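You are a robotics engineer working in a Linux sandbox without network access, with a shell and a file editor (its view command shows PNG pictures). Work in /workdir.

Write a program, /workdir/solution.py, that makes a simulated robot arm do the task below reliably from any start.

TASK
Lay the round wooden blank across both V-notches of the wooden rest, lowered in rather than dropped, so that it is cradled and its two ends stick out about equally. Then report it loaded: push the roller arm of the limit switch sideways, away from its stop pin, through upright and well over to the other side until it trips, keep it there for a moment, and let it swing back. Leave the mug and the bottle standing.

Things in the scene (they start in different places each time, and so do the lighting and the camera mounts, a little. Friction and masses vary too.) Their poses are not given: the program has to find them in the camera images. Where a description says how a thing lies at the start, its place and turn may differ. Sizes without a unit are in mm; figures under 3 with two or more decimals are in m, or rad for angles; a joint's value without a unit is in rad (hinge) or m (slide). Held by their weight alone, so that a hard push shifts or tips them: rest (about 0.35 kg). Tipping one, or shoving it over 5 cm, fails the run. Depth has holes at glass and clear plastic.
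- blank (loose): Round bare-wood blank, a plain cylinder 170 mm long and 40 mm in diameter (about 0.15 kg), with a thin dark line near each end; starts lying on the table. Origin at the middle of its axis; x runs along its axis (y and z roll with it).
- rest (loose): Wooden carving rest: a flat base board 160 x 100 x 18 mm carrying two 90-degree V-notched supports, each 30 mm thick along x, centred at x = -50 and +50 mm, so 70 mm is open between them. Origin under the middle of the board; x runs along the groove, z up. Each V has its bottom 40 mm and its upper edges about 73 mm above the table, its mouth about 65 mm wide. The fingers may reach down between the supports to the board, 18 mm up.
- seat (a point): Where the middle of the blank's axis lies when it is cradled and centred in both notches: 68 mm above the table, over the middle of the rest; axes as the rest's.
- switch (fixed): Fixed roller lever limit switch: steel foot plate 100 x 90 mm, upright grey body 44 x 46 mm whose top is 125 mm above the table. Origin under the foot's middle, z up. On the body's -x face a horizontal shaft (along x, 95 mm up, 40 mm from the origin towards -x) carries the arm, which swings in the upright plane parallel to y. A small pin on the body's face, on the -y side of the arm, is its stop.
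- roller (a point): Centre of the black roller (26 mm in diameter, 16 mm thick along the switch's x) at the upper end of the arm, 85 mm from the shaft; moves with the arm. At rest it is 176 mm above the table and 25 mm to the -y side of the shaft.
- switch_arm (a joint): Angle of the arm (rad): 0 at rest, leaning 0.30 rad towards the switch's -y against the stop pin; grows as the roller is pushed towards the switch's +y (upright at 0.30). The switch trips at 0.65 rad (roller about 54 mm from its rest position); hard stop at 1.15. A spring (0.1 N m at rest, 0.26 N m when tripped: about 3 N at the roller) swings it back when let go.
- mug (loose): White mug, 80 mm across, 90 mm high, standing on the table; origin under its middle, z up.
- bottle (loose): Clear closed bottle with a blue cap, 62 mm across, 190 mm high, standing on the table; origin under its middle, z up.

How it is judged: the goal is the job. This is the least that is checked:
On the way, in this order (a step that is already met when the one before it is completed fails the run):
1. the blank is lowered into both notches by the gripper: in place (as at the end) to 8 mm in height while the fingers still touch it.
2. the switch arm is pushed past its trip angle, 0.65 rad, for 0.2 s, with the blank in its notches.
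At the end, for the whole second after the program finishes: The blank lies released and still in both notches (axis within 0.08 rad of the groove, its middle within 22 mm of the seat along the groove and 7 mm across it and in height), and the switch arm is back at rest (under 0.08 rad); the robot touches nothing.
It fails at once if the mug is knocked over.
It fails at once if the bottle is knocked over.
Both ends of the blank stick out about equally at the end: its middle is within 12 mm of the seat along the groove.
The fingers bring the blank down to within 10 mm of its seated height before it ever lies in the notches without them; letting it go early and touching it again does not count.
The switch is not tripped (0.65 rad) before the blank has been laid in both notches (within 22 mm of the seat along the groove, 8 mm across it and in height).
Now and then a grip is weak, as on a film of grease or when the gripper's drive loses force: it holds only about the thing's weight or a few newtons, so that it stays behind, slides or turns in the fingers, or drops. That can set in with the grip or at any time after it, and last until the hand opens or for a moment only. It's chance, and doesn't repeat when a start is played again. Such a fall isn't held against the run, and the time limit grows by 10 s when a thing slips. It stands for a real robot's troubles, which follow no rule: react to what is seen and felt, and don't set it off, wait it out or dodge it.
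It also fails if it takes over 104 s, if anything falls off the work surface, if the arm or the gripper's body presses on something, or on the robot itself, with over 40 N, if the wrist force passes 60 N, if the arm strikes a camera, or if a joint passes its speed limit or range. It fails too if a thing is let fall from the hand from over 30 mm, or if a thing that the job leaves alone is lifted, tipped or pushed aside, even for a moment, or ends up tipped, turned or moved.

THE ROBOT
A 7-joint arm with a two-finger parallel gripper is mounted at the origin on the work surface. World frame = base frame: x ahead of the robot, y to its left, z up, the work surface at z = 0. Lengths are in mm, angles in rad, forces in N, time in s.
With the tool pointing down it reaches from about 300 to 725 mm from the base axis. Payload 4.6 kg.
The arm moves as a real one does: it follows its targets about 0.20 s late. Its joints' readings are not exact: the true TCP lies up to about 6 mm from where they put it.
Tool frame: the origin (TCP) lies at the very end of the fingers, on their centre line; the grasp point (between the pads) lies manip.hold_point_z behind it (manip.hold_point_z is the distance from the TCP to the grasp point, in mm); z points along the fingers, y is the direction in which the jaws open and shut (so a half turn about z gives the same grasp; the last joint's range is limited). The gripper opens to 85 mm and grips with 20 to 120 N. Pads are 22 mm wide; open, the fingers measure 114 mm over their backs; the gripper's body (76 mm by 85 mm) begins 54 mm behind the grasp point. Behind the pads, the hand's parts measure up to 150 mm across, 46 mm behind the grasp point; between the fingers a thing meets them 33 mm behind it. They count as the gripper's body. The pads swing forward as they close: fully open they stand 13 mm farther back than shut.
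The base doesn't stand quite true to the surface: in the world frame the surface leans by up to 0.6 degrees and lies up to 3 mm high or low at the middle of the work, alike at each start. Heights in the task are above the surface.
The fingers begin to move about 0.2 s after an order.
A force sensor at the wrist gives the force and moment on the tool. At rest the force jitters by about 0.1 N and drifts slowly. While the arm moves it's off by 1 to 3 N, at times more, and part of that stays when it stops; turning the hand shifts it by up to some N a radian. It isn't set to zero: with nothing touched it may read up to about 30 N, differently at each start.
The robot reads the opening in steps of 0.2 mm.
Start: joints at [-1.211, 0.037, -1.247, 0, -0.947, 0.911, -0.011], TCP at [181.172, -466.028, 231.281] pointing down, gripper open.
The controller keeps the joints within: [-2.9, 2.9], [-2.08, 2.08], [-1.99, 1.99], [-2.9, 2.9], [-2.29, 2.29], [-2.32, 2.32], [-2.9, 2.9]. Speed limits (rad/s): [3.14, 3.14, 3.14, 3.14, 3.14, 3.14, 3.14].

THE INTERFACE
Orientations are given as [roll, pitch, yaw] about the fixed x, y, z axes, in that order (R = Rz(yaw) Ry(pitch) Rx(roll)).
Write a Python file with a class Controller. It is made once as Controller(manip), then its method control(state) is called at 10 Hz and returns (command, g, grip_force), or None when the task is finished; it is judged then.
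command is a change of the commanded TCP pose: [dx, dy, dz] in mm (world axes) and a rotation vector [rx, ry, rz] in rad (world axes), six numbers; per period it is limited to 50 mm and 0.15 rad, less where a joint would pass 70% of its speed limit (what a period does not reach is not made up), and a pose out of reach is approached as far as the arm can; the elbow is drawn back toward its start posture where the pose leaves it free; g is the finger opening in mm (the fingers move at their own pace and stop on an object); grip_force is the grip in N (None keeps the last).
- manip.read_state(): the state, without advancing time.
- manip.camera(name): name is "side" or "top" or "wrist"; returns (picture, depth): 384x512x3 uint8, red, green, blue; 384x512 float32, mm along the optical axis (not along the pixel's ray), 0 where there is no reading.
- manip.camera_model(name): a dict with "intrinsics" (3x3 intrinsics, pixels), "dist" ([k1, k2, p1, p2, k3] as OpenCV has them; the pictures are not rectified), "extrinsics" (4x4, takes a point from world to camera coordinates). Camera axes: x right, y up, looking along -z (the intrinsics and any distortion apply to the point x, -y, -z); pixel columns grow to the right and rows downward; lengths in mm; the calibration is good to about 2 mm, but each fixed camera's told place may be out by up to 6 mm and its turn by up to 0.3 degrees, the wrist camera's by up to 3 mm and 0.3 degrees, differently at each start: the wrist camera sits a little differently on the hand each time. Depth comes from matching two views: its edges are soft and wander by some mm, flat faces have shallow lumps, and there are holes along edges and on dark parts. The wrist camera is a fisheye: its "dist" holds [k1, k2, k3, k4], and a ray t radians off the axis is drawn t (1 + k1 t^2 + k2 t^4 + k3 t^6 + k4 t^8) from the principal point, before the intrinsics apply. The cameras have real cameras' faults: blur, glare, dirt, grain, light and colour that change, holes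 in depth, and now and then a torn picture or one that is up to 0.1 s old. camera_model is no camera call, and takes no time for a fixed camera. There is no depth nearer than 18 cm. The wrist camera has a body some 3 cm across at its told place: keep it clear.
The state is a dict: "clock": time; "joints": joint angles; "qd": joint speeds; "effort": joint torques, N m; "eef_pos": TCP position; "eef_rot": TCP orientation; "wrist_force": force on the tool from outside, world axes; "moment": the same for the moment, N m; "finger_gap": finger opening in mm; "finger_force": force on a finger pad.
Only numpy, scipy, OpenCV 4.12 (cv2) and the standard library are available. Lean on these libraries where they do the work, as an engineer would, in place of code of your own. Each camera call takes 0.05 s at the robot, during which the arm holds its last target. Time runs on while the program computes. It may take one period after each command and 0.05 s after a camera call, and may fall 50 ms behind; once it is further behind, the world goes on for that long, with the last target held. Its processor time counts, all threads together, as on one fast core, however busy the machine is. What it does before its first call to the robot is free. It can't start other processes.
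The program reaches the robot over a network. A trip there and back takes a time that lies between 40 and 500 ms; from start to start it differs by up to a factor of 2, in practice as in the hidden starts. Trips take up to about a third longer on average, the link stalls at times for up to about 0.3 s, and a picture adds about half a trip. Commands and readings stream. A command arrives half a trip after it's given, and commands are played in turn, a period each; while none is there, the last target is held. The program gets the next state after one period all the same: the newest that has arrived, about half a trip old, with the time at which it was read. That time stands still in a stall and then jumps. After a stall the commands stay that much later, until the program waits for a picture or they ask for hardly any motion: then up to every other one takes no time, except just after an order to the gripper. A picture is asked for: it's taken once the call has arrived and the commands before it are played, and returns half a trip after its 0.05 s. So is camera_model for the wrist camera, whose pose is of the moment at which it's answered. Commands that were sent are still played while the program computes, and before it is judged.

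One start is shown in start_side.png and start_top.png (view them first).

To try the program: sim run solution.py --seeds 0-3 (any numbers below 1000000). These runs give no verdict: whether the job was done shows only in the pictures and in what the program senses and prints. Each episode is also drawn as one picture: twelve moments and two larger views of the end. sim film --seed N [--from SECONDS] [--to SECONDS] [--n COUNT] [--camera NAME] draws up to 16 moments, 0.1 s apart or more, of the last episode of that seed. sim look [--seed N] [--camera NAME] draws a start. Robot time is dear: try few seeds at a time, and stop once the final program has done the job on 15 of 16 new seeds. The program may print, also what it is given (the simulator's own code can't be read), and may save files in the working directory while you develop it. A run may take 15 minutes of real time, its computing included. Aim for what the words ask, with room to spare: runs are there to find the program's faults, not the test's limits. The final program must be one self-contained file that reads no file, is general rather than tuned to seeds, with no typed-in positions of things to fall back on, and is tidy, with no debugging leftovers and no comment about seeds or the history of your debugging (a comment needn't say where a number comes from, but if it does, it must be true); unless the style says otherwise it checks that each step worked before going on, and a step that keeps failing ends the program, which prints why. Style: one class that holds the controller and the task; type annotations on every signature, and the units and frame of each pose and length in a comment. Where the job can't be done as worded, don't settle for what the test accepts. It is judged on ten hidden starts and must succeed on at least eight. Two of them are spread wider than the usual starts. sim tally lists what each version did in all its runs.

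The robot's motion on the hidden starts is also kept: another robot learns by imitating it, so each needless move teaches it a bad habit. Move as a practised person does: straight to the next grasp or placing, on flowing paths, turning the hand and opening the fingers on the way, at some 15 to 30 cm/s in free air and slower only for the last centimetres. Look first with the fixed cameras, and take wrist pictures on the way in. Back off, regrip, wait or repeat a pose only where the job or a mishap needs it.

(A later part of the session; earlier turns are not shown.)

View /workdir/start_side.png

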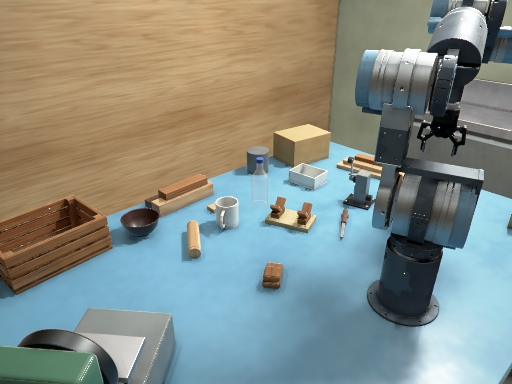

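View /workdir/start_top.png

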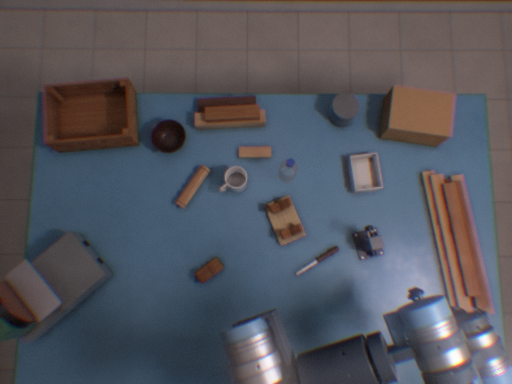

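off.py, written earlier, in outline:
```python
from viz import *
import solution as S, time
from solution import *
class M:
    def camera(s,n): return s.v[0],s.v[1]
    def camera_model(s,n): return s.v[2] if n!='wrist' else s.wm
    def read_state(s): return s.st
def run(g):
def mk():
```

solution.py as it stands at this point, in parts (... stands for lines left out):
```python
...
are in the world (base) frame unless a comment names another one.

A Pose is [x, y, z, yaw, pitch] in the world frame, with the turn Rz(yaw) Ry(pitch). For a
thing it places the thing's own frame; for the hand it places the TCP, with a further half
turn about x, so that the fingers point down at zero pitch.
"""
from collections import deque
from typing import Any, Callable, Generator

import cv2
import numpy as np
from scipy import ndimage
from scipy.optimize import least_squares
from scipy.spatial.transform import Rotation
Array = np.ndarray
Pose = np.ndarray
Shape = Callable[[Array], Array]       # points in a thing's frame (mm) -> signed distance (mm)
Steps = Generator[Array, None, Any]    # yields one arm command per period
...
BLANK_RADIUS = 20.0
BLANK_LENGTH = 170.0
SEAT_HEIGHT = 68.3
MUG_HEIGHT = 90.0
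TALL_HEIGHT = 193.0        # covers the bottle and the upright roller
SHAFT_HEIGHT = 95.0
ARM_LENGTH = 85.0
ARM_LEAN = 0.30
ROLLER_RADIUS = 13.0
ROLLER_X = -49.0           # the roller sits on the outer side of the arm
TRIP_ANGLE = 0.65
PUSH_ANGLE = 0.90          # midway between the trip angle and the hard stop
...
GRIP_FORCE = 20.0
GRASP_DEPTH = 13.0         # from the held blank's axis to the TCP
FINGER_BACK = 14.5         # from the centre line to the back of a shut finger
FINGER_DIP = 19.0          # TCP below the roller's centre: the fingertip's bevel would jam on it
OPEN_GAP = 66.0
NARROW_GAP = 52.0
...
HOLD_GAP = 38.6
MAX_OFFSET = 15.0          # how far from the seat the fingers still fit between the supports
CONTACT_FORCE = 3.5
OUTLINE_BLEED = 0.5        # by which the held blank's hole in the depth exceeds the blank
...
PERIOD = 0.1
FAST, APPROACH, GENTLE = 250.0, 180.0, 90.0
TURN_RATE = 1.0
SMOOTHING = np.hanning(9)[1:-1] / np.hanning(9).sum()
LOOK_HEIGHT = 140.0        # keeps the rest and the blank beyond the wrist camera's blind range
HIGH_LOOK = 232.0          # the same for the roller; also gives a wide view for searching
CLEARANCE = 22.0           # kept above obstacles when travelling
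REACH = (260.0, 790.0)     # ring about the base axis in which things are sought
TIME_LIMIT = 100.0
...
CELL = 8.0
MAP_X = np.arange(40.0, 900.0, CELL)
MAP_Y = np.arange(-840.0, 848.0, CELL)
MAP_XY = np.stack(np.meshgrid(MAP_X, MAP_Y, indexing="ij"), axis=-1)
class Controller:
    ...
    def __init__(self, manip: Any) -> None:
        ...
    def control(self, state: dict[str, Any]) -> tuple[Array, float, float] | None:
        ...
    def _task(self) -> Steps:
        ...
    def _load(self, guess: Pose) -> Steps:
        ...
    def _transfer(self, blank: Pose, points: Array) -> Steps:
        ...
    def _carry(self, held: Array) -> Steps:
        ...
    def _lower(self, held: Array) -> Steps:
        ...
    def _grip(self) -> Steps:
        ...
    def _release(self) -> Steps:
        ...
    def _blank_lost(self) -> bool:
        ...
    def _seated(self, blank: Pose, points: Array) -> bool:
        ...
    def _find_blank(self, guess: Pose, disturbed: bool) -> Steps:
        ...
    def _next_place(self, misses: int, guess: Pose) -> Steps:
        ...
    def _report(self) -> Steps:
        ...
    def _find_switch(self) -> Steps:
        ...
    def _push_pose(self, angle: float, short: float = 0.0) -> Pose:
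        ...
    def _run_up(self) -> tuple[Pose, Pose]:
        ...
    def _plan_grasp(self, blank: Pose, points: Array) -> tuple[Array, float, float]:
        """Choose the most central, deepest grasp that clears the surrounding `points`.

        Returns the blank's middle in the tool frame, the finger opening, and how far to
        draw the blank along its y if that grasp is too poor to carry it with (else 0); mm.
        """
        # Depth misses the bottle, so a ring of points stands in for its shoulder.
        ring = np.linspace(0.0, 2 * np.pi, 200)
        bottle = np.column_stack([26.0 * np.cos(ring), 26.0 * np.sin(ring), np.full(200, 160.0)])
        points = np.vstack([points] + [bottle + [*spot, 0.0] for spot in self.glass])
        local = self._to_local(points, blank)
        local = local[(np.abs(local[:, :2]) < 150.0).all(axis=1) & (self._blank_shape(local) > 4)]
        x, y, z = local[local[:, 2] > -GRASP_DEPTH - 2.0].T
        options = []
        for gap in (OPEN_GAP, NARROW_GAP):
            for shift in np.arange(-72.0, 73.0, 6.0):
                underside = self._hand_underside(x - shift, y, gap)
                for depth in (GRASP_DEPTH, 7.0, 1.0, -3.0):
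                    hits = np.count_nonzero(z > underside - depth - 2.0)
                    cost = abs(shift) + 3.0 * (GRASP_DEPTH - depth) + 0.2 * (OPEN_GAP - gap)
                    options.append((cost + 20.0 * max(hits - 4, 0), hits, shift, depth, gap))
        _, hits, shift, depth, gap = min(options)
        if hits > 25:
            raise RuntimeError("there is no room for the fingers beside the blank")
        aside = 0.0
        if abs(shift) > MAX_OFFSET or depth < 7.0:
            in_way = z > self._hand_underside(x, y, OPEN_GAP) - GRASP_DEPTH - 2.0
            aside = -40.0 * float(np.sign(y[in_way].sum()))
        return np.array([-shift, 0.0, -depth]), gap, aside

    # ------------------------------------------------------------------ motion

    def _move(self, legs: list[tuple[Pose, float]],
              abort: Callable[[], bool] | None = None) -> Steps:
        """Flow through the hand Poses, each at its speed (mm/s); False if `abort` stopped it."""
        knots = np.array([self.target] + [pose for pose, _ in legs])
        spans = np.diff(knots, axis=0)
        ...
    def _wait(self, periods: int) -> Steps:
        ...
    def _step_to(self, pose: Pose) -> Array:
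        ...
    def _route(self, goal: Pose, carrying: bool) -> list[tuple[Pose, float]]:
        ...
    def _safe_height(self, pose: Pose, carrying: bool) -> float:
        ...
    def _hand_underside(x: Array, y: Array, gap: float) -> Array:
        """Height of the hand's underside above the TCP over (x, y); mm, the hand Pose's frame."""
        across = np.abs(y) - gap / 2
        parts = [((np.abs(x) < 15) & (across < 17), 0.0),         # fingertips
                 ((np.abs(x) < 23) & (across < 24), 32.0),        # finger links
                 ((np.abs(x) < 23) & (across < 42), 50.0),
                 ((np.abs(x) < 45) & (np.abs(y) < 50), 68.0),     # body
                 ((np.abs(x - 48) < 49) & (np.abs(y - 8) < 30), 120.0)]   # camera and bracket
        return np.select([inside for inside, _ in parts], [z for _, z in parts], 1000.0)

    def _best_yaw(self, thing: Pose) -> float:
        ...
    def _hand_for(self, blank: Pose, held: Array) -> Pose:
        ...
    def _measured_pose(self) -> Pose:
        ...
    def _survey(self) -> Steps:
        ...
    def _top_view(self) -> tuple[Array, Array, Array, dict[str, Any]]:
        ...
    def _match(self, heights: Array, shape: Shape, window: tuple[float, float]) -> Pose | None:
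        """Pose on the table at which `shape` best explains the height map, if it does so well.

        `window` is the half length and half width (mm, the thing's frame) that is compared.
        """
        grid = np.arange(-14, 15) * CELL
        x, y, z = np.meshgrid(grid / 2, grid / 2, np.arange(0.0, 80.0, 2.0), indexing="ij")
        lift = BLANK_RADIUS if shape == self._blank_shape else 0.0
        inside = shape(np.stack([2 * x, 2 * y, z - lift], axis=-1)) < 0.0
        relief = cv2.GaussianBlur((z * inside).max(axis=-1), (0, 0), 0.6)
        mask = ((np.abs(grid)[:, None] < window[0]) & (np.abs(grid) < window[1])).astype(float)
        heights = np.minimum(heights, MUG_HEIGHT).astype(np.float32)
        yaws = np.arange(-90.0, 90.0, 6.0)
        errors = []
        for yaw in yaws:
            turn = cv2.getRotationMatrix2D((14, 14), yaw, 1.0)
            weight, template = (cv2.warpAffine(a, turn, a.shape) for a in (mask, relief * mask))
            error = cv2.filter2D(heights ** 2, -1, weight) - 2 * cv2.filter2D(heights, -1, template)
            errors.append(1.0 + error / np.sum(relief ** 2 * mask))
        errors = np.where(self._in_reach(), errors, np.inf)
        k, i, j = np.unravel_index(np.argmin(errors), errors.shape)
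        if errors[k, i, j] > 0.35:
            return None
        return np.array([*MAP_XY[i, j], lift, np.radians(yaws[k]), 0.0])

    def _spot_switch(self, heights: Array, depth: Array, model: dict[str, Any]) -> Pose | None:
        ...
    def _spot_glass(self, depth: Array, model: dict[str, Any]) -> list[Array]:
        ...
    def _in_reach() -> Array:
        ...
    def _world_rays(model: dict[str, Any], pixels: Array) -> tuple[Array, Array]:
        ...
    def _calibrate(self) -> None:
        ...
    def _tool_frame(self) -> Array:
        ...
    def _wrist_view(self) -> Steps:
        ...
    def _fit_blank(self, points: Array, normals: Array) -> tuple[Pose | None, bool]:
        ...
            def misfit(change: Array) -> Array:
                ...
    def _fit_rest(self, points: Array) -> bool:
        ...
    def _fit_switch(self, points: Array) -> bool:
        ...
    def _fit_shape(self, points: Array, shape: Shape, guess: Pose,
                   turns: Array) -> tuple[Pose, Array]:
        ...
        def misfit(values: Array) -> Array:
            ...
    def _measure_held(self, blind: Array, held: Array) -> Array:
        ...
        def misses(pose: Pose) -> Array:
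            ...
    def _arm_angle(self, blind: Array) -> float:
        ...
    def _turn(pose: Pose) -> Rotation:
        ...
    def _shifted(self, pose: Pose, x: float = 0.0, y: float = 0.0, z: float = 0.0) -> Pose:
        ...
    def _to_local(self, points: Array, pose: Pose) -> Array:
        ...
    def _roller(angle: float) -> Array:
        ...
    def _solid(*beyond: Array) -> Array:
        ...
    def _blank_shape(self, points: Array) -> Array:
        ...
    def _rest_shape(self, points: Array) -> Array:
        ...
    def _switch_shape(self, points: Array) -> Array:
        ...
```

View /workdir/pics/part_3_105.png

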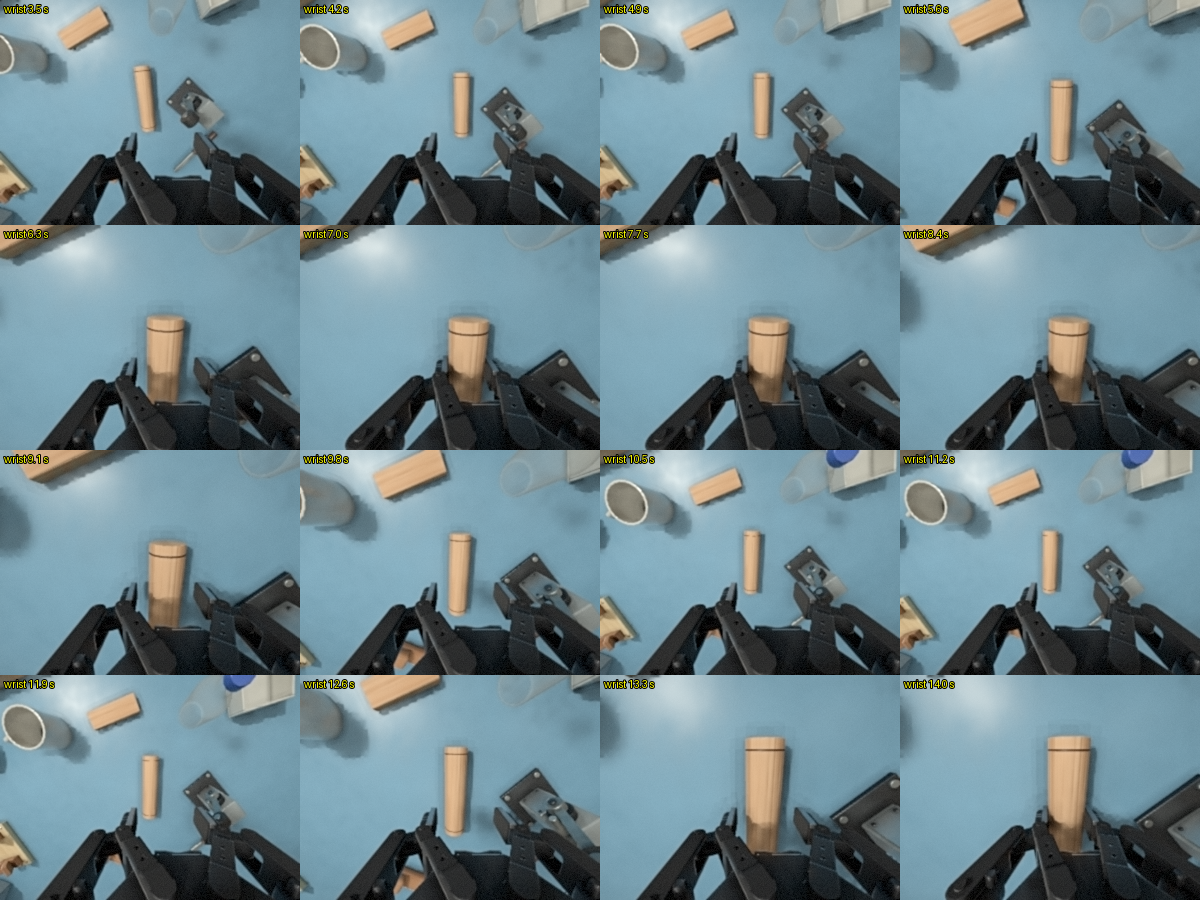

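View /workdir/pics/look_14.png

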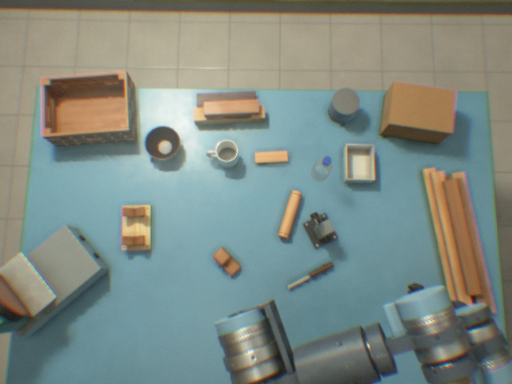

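```bash
cd /workdir; python3 - <<'E'
s=open('solution.py').read()
def rep(a,b):
    global s
    assert s.count(a)==1,a
    s=s.replace(a,b)
i=s.index("        # Depth misses the bottle, so a ring"); j=s.index("    # ------------------------------------------------------------------ motion")
s=s[:i]+'''        local = self._to_local(np.vstack([points, self._unseen_points(blank, points)]), blank)
        local = local[(np.abs(local[:, :2]) < 180.0).all(axis=1) & (self._blank_shape(local) > 4)]
        x, y, z = local[local[:, 2] > -GRASP_DEPTH - 2.0].T

        def in_way(shift: float, depth: float, gap: float, aside: float = 0.0) -> Array:
            return z > self._hand_underside(x - shift, y - aside, gap) - depth - 2.0

        options = []
        for shift, depth, gap in product(np.arange(-72.0, 73.0, 6.0), (GRASP_DEPTH, 7.0, 1.0, -3.0),
                                         (OPEN_GAP, NARROW_GAP)):
            hits = np.count_nonzero(in_way(shift, depth, gap))
            cost = abs(shift) + 3.0 * (GRASP_DEPTH - depth) + 0.2 * (OPEN_GAP - gap)
            options.append((cost + 20.0 * max(hits - 4, 0), hits, shift, depth, gap))
        _, hits, shift, depth, gap = min(options)
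        if hits > 25:
            raise RuntimeError("there is no room for the fingers beside the blank")
        held = np.array([-shift, 0.0, -depth])
        if abs(shift) > MAX_OFFSET or depth < 7.0:
            away = -np.sign(y[in_way(0.0, GRASP_DEPTH, OPEN_GAP)].sum())
            for distance in (40.0, 28.0, 16.0):
                swept = np.abs(away * y - BLANK_RADIUS - distance / 2) < distance / 2 + 8.0
                swept &= np.abs(x) < BLANK_LENGTH / 2 + 8.0
                swept |= in_way(shift, depth, OPEN_GAP, away * distance)
                if np.count_nonzero(swept) <= 4:
                    return held, gap, away * distance
        return held, gap, 0.0

    def _unseen_points(self, blank: Pose, points: Array) -> Array:
        """Stand-ins (mm) for what wrist depth misses: the bottle, and the switch if very near."""
        ring = np.linspace(0.0, 2 * np.pi, 200)
        shoulder = np.column_stack([26.0 * np.cos(ring), 26.0 * np.sin(ring), np.full(200, 160.0)])
        switch = self.switch
        if np.linalg.norm(switch[:2] - blank[:2]) < 200.0:
            pose, seen = self._fit_shape(points, self._switch_shape, switch, np.arange(-3, 4) * 0.2)
            if np.count_nonzero(seen[:, 2] > 5.0) > 150:
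                switch = pose
        tops = np.mgrid[-60:26:2, -40:26:2, 124:177:52].reshape(3, -1).T   # body and roller
        tops = self._turn(switch).apply(tops[self._switch_shape(tops) <= 0.0]) + switch[:3]
        return np.vstack([tops] + [shoulder + [*spot, 0.0] for spot in self.glass])

'''+s[j:]
rep("from typing import","from itertools import product\nfrom typing import")
rep("((np.abs(x) < 23) & (across < 42), 50.0),","((np.abs(x) < 23) & (np.abs(y) < 67 + gap / 8), 50.0),")
rep('''np.meshgrid(grid / 2, grid / 2, np''','''np.meshgrid(grid, grid, np''')
rep("np.stack([2 * x, 2 * y, z - lift]","np.stack([x, y, z - lift]")
rep("draw the blank along its y if that grasp is too poor to carry it with (else 0); mm.","draw the blank along its y first, if that grasp is poor and there is room (else 0); mm.")
open('solution.py','w').write(s)
E
cat > o7.py <<'E'
from off import *
c,m=mk()
for f in sorted(glob.glob('data/r*')):
    log,pics=pickle.load(open(f,'rb')); t=pics[0]; m.v=(t[1],t[2],t[4]); run(c._survey()); out=[]; sw=c.switch
    for n,im,dp,st,_ in pics[1:]:
        if n=='wrist' and st['finger_gap']>50:
            m.v=(im,dp); m.st=st; P,N,bl=run(c._wrist_view()); b,w=c._fit_blank(P,N)
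            if w: h,g,a=c._plan_grasp(b,P); out.append((int(h[0]),int(h[2]),int(g),int(a)))
    print(f,out)
E
python3 o7.py; cat solution.py dev_tail.py > dev.py; sim run dev.py --seeds 105
```

```text
data/r384_240_-456.pkl [(0, -13, 66, 0), (0, -13, 66, 0), (0, -13, 52, 0), (0, -13, 66, 0)]
data/r424_104_-280.pkl [(0, -13, 66, 0), (0, -13, 66, 0), (0, -13, 66, 0), (0, -13, 66, 0)]
data/r440_-232_48.pkl [(0, -13, 66, 0), (0, -13, 66, 0), (0, -13, 66, 0), (0, -13, 66, 0)]
data/r440_336_-368.pkl [(0, -13, 66, 0), (0, -13, 66, 0)]
data/r448_-272_296.pkl [(0, -13, 66, 0), (0, -13, 66, 0)]
data/r464_-280_32.pkl [(0, -13, 66, 0), (0, -13, 66, 0)]
data/r464_224_-136.pkl [(0, -13, 66, 0), (0, -13, 66, 0), (0, -13, 66, 0), (0, -13, 66, 0)]
data/r464_88_-240.pkl [(0, -13, 66, 0), (0, -13, 66, 0)]
data/r472_-176_-64.pkl [(0, -13, 66, 0), (0, -13, 66, 0), (0, -13, 66, 0), (0, -13, 66, 0)]
data/r472_-360_8.pkl [(0, -13, 66, 0), (0, -13, 66, 0)]
data/r488_216_56.pkl [(0, -13, 66, 0), (0, -13, 66, 0)]
data/r496_40_-400.pkl [(0, -13, 66, 0), (0, -13, 66, 0), (0, -13, 66, 0), (0, -13, 66, 0)]
data/r512_120_-232.pkl [(0, -13, 66, 0), (0, -13, 66, 0), (0, -13, 66, 0)]
data/r520_240_-80.pkl [(0, -13, 66, 0), (0, -13, 66, 0)]
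data/r528_136_-240.pkl [(0, -13, 66, 0), (0, -13, 66, 0)]
data/r528_376_-368.pkl [(0, -13, 66, 0), (-36, -13, 66, -40), (-36, -13, 66, -40), (0, -13, 66, 0), (0, -13, 66, 0)]
data/r544_344_-248.pkl [(0, -13, 66, 0), (-12, 3, 66, 40), (-12, 3, 66, 40), (-6, -13, 66, 0), (0, -13, 66, 0)]
data/r552_-248_32.pkl [(0, -13, 66, 0), (0, -13, 66, 0), (0, -13, 66, 0), (0, -13, 66, 0)]
data/r592_-168_88.pkl [(0, -13, 66, 0), (-30, -13, 66, -40), (-30, -13, 66, -40), (0, -13, 66, 0), (0, -13, 66, 0)]
data/r608_-104_-392.pkl [(0, -13, 66, 0), (0, -13, 66, 0), (0, -13, 66, 0), (0, -13, 66, 0), (0, -13, 66, 0), (0, -13, 66, 0)]
seed 105: ran (33.12 s, 0.68 s of it while the program computed)
  peaks (forces smoothed over 0.04 s; joint_speed as a share of its limit): {'wrist_N': 20.19, 'joint_speed': 0.26}
  printed:
    top [504.   -96.    20.    -0.31   0.  ] [448. 456.   0.   0.   0.] [ 448.   -208.      0.     -2.49    0.  ]
    4.2 blank (array([ 489.67, -107.42,   19.29,   -0.28,    0.01]), True) qd 0.004
      grasp (array([-30.,   0., -13.]), 66.0, np.float64(40.0))
    The blank is hemmed in: drawing it clear.
    11.1 blank (array([500.79, -71.32,  19.41,  -0.3 ,   0.01]), True) qd 0.004
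      grasp (array([ -0.,   0., -13.]), 66.0, 0.0)
      rest True [435.94 437.11  -2.78   0.06   0.  ]
    18.0 held [ -2.11   0.   -13.  ]
    22.6 blank (array([438.28, 435.28,  68.11,   0.06,   0.01]), True) qd 0.003
      contact at [np.float64(1.1)] lowest -0.4 peak [-4.4  -3.36 20.13]
      rest True [437.39 435.44   0.     0.06   0.  ]
    Blank against the seat: [ 0.9 -0.2 -0.2] mm, 0.010 rad.
    26.3 switch True [ 435.05 -219.17   -0.01   -2.69    0.  ]
    Switch arm held at 0.98 rad.
    31.6 switch True [ 433.89 -218.32    0.55   -2.68    0.  ]
    The blank is loaded and reported.
    saved 504_-96_456
seed 105 drawn, picture: /workdir/pics/film_50_105.png
1 run
```

```bash
cd /workdir; sim run solution.py --seeds 200-207 | grep -v "drawn\|printed:" | sed 's/peaks (.*): //'; sim run solution.py --seeds 208-215 | grep -v "drawn\|printed:" | sed 's/peaks (.*): //'; ls pics | grep -E "_2[01][0-9].png"
```

```text
seed 200: ran (27.71 s, 0.59 s of it while the program computed)
  {'wrist_N': 9.55, 'joint_speed': 0.23}
    Blank against the seat: [ 0.4  0.1 -0.1] mm, 0.013 rad.
    Switch arm held at 0.91 rad.
    The blank is loaded and reported.
seed 201: ran (24.02 s, 0.26 s of it while the program computed)
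  {'wrist_N': 13.91, 'joint_speed': 0.2}
    Blank against the seat: [ 0.  -0.3 -0.2] mm, 0.011 rad.
    Switch arm held at 0.91 rad.
    The blank is loaded and reported.
seed 202: ran (23.32 s, 0.28 s of it while the program computed)
  {'wrist_N': 16.15, 'joint_speed': 0.33}
    Blank against the seat: [ 1.9 -0.  -0.3] mm, 0.011 rad.
    Switch arm held at 0.90 rad.
    The blank is loaded and reported.
seed 203: ran (27.67 s, 0.52 s of it while the program computed)
  {'wrist_N': 12.44, 'joint_speed': 0.25}
    Blank against the seat: [ 1.1 -0.1 -0.3] mm, 0.009 rad.
    Switch arm held at 0.93 rad.
    The blank is loaded and reported.
seed 204: ran (26.7 s, 0.3 s of it while the program computed)
  {'wrist_N': 16.42, 'joint_speed': 0.23}
    Blank against the seat: [-0.4 -0.2 -0. ] mm, 0.010 rad.
    Switch arm held at 0.91 rad.
    The blank is loaded and reported.
seed 205: ran (23.94 s, 0.33 s of it while the program computed)
  {'wrist_N': 15.86, 'joint_speed': 0.39}
    Blank against the seat: [ 1.6 -0.  -0.7] mm, 0.006 rad.
    Switch arm held at 0.86 rad.
    The blank is loaded and reported.
seed 206: ran (26.17 s, 0.31 s of it while the program computed)
  {'wrist_N': 7.93, 'joint_speed': 0.26}
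    Blank against the seat: [-0.1 -0.2 -0.4] mm, 0.012 rad.
    Switch arm held at 0.92 rad.
    The blank is loaded and reported.
seed 207: ran (24.25 s, 0.47 s of it while the program computed)
  {'wrist_N': 11.47, 'joint_speed': 0.27}
    Blank against the seat: [ 3.   0.1 -0.3] mm, 0.009 rad.
    Switch arm held at 0.89 rad.
    The blank is loaded and reported.
8 run
seed 208: ran (26.48 s, 0.29 s of it while the program computed)
  {'wrist_N': 13.86, 'joint_speed': 0.28}
    Blank against the seat: [-0.7  0.5 -0.4] mm, 0.008 rad.
    Switch arm held at 0.94 rad.
    The blank is loaded and reported.
seed 209: ran (24.14 s, 0.39 s of it while the program computed)
  {'wrist_N': 12.43, 'joint_speed': 0.17}
    Blank against the seat: [ 0.6  0.2 -0. ] mm, 0.012 rad.
    Switch arm held at 0.92 rad.
    The blank is loaded and reported.
seed 210: ran (24.49 s, 0.38 s of it while the program computed)
  {'wrist_N': 11.53, 'joint_speed': 0.19}
    Blank against the seat: [1.6 0.1 0. ] mm, 0.005 rad.
    Switch arm held at 0.89 rad.
    The blank is loaded and reported.
seed 211: ran (27.62 s, 0.45 s of it while the program computed)
  {'wrist_N': 13.59, 'joint_speed': 0.28}
    Blank against the seat: [ 1.6  0.3 -0.4] mm, 0.011 rad.
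    Switch arm held at 0.90 rad.
    The blank is loaded and reported.
seed 212: ran (26.37 s, 0.38 s of it while the program computed)
  {'wrist_N': 17.77, 'joint_speed': 0.17}
    Blank against the seat: [ 0.8  0.1 -0.3] mm, 0.016 rad.
    Switch arm held at 0.91 rad.
    The blank is loaded and reported.
seed 213: ran (24.37 s, 0.17 s of it while the program computed)
  {'wrist_N': 16.52, 'joint_speed': 0.41}
    Blank against the seat: [ 2.8 -0.1 -0.4] mm, 0.002 rad.
    Switch arm held at 0.92 rad.
    The blank is loaded and reported.
seed 214: ran (26.97 s, 0.3 s of it while the program computed)
  {'wrist_N': 26.92, 'joint_speed': 0.45}
    Blank against the seat: [ 0.4 -0.1  0.3] mm, 0.010 rad.
    Switch arm held at 0.94 rad.
    The blank is loaded and reported.
seed 215: ran (26.84 s, 0.3 s of it while the program computed)
  {'wrist_N': 17.25, 'joint_speed': 0.22}
    Blank against the seat: [ 1.   0.2 -0.1] mm, 0.016 rad.
    Switch arm held at 0.93 rad.
    The blank is loaded and reported.
8 run
film_58_200.png
film_58_201.png
film_58_202.png
film_58_203.png
film_58_204.png
film_58_205.png
film_58_206.png
film_58_207.png
film_66_208.png
film_66_209.png
film_66_210.png
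film_66_211.png
film_66_212.png
film_66_213.png
film_66_214.png
film_66_215.png
```

```bash
cd /workdir; python3 -c "
import cv2,glob,numpy as np
F=sorted(glob.glob('pics/film_58_2*.png')+glob.glob('pics/film_66_2*.png'))
for n,G in (('a',F[:8]),('b',F[8:])):
  T=[]
  for f in G:
    I=cv2.imread(f); r=lambda x:cv2.resize(x,None,fx=1.6,fy=1.6,interpolation=2)
    s=np.vstack([r(I[80:190,50:240]),r(I[530:640,950:1140])]); t=cv2.resize(I[790:1030,720:1090],(543,352),interpolation=2)
    T.append(np.hstack([s,t]))
  cv2.imwrite(n+'.png',np.vstack([np.hstack(T[i:i+2]) for i in range(0,8,2)]))
"; sim tally; python3 - <<'E'
import ast
t=ast.parse(open('/workdir/solution.py').read())
print([n.name for n in ast.walk(t) if isinstance(n,ast.ClassDef)],[n.name for n in ast.walk(t) if isinstance(n,ast.FunctionDef) and (n.returns is None or any(a.annotation is None and a.arg!='self' for a in n.args.args))])
E
grep -niE "seed|debug|open\(" solution.py
```

View /workdir/a.png

View /workdir/b.png

```text
versions 1-2: 16 runs
version 3, explore.py: 2 runs, on seeds 1-2; peak wrist force 34 N, highest fall 0 mm, largest shift of a thing to be left alone 0 mm
version 4, explore2.py: 1 runs, on seeds 2; peak wrist force 60 N, highest fall 0 mm, largest shift of a thing to be left alone 0 mm
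version 5, dev.py: 4 runs, on seeds 0-3; peak wrist force 67 N, highest fall 1 mm, largest shift of a thing to be left alone 0 mm
version 6, dev.py: 6 runs, on seeds 0,4-8; peak wrist force 45 N, highest fall 0 mm, largest shift of a thing to be left alone 0 mm
version 7, inj.py: 4 runs, on seeds 0,9-11; peak wrist force 39 N, highest fall 100 mm, largest shift of a thing to be left alone 0 mm
version 8, inj.py: 4 runs, on seeds 12-15; peak wrist force 19 N, highest fall 92 mm, largest shift of a thing to be left alone 5 mm
version 9, inj.py: 1 runs, on seeds 16; peak wrist force 31 N, highest fall 0 mm, largest shift of a thing to be left alone 0 mm
version 10, inj.py: 2 runs, on seeds 17-18; peak wrist force 14 N, highest fall 88 mm, largest shift of a thing to be left alone 129 mm
version 11, inj.py: 1 runs, on seeds 19; peak wrist force 14 N, highest fall 41 mm, largest shift of a thing to be left alone 20 mm
version 12, solution.py: 8 runs, on seeds 100-107; peak wrist force 19 N, highest fall 0 mm, largest shift of a thing to be left alone 0 mm
version 13, dev.py: 1 runs, on seeds 105; peak wrist force 20 N, highest fall 0 mm, largest shift of a thing to be left alone 0 mm
version 14, solution.py as it stands: 16 runs, on seeds 200-215; peak wrist force 27 N, highest fall 0 mm, largest shift of a thing to be left alone 0 mm
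['Controller'] []
```

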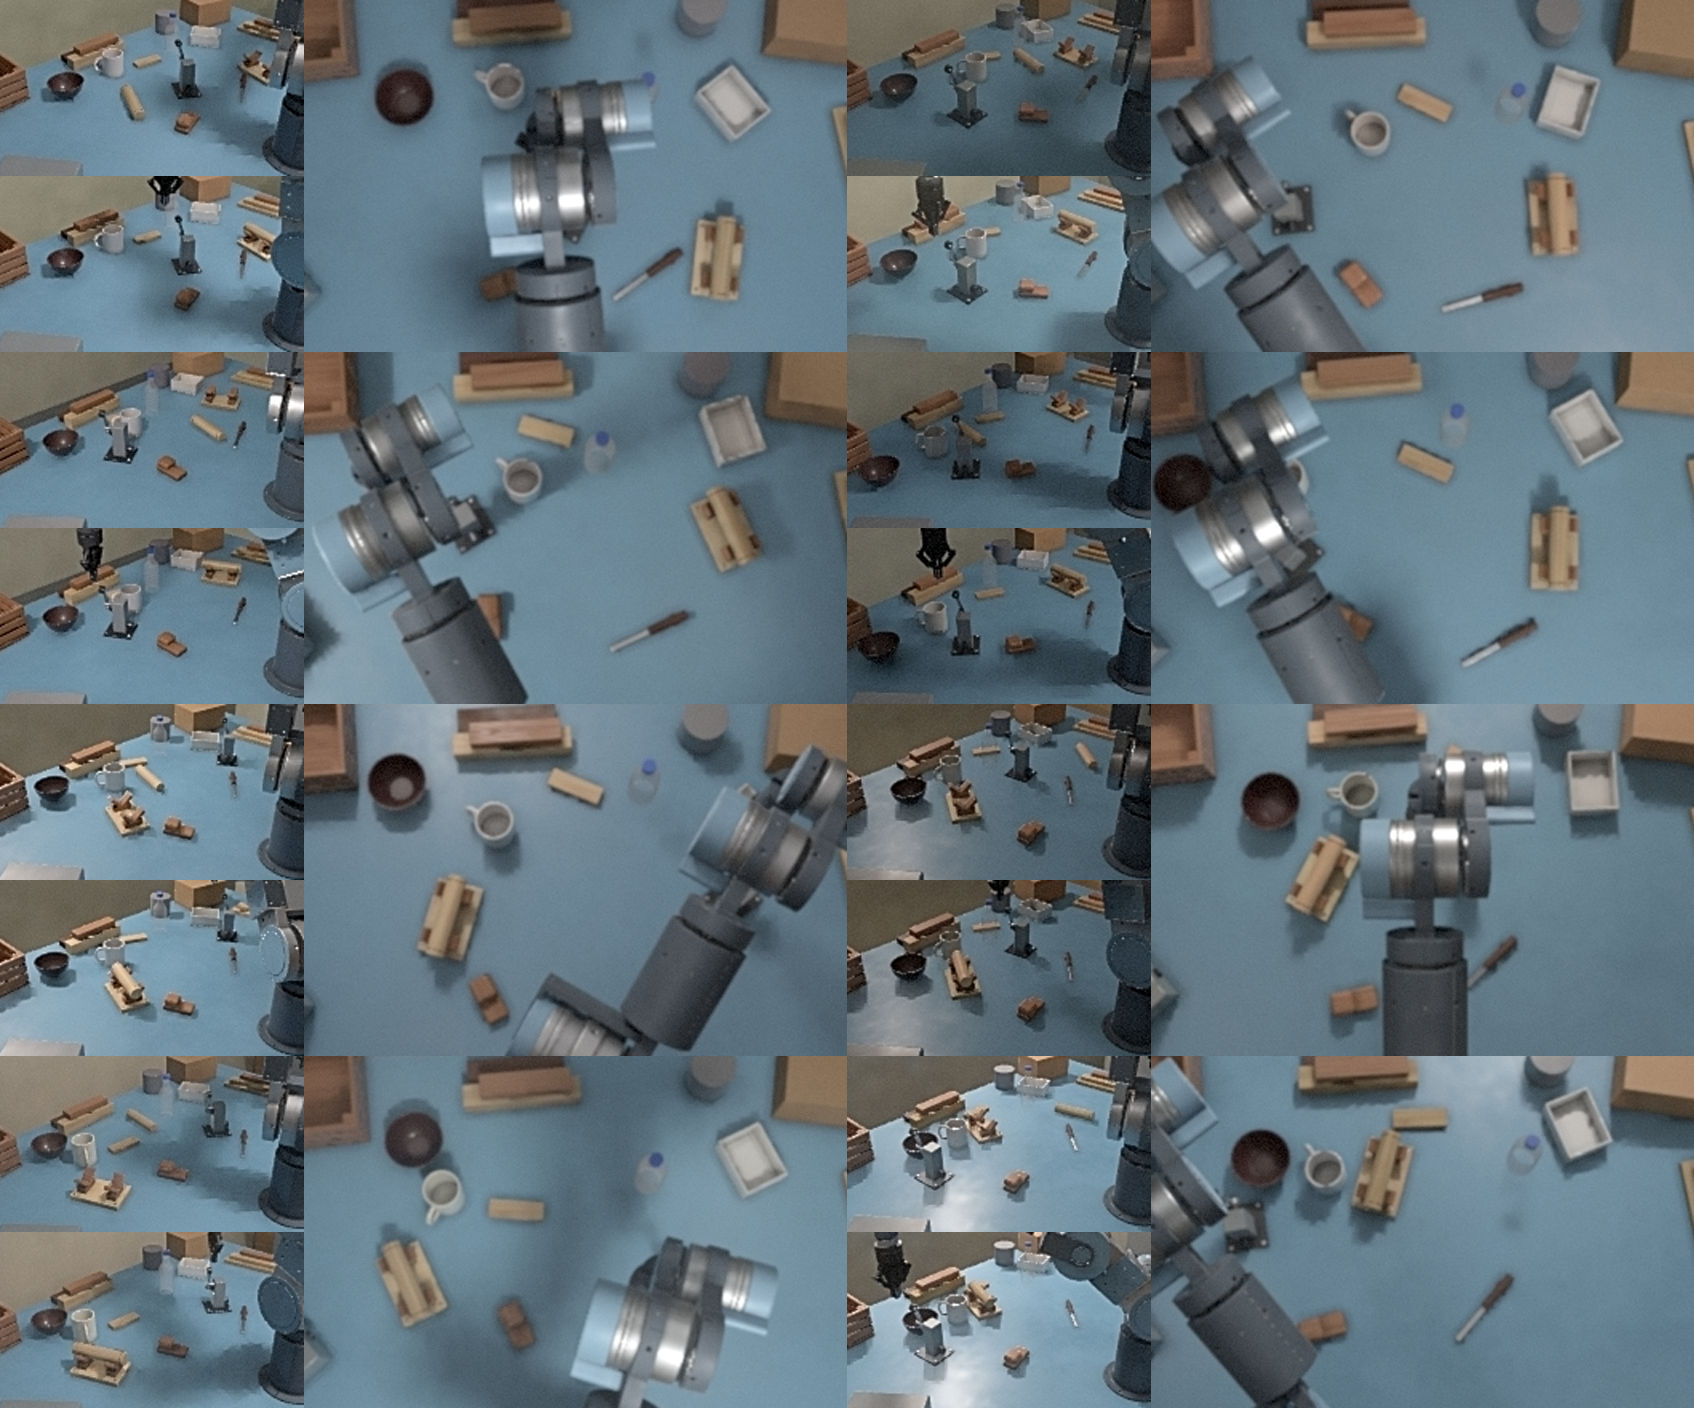

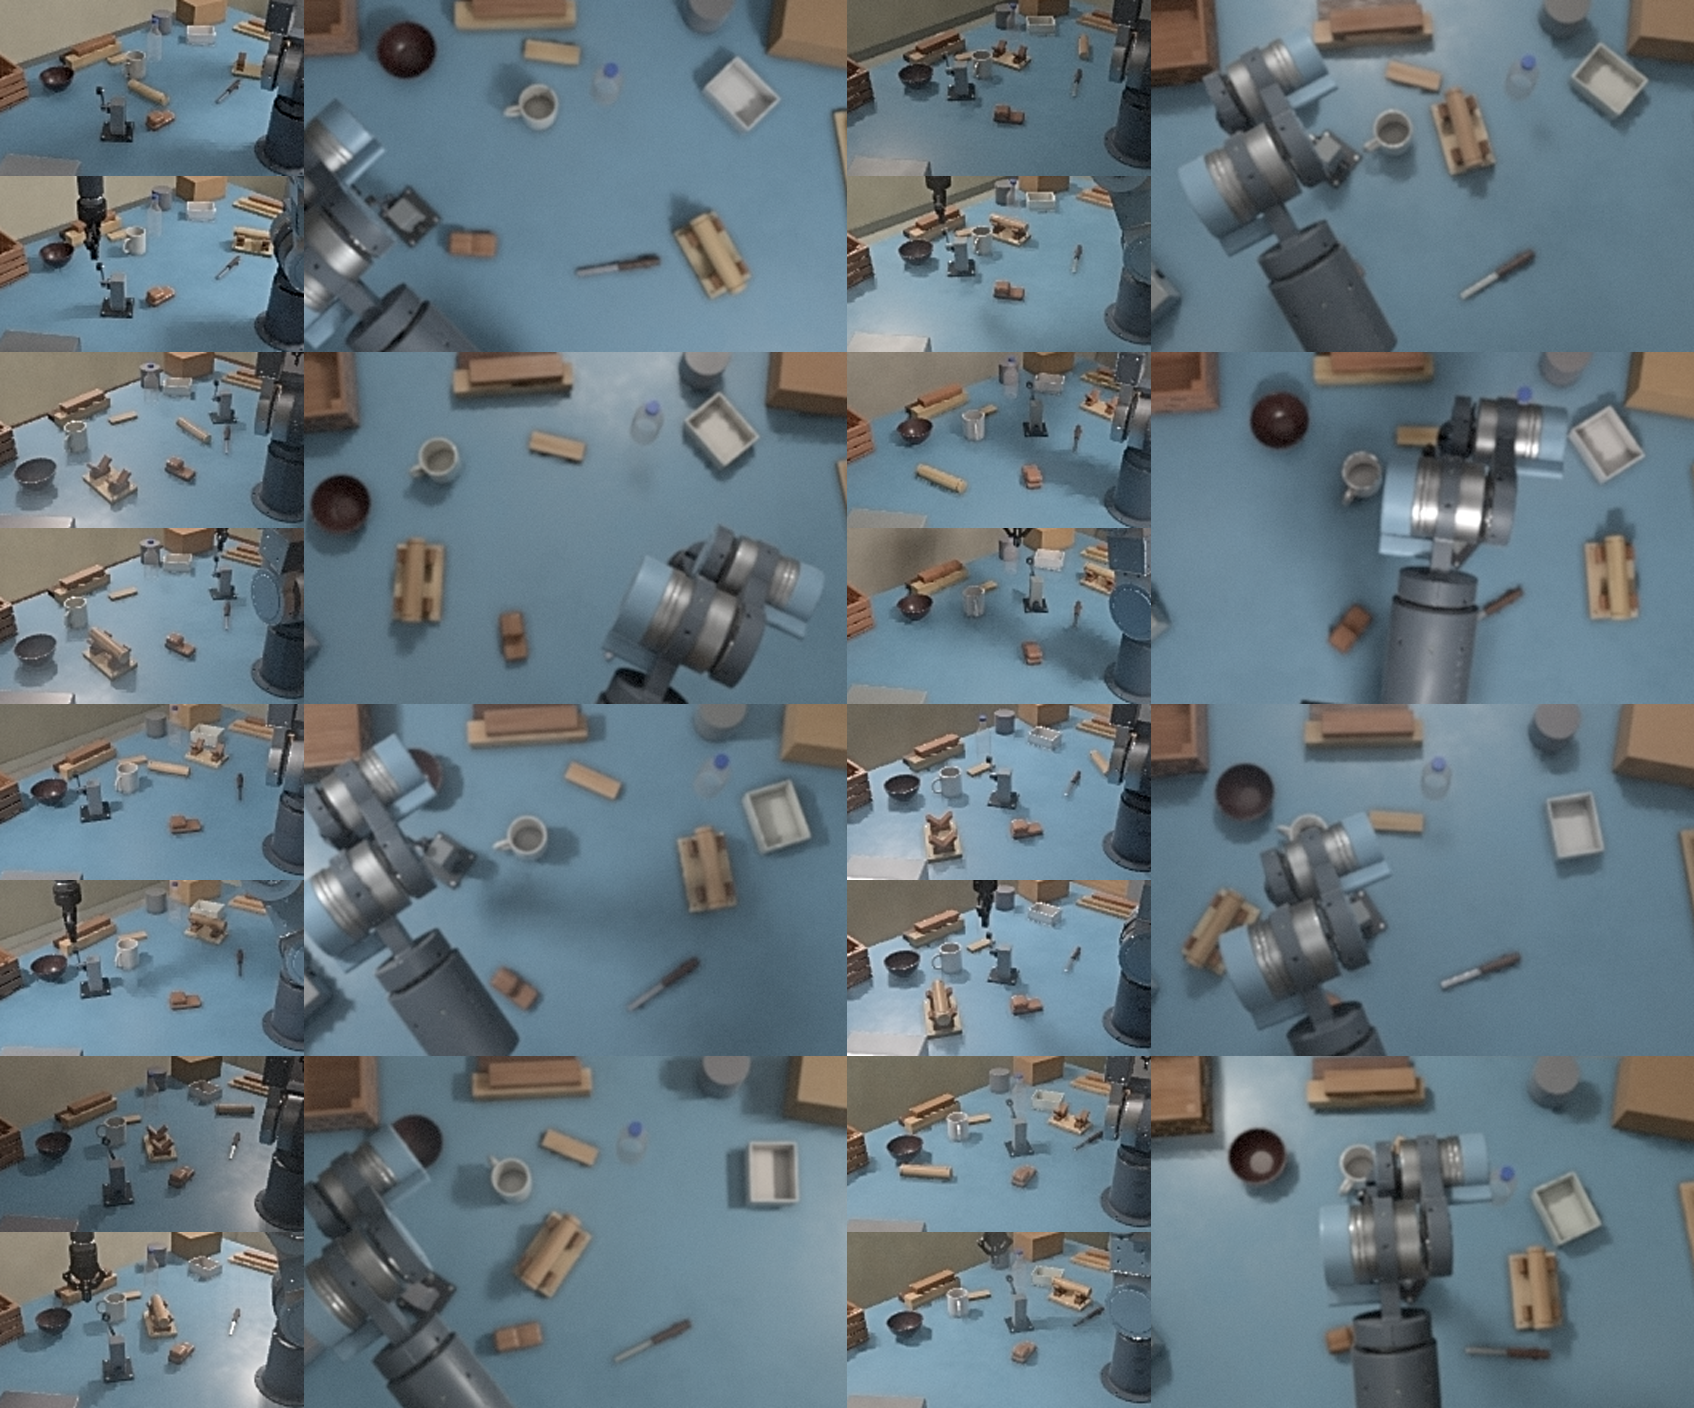

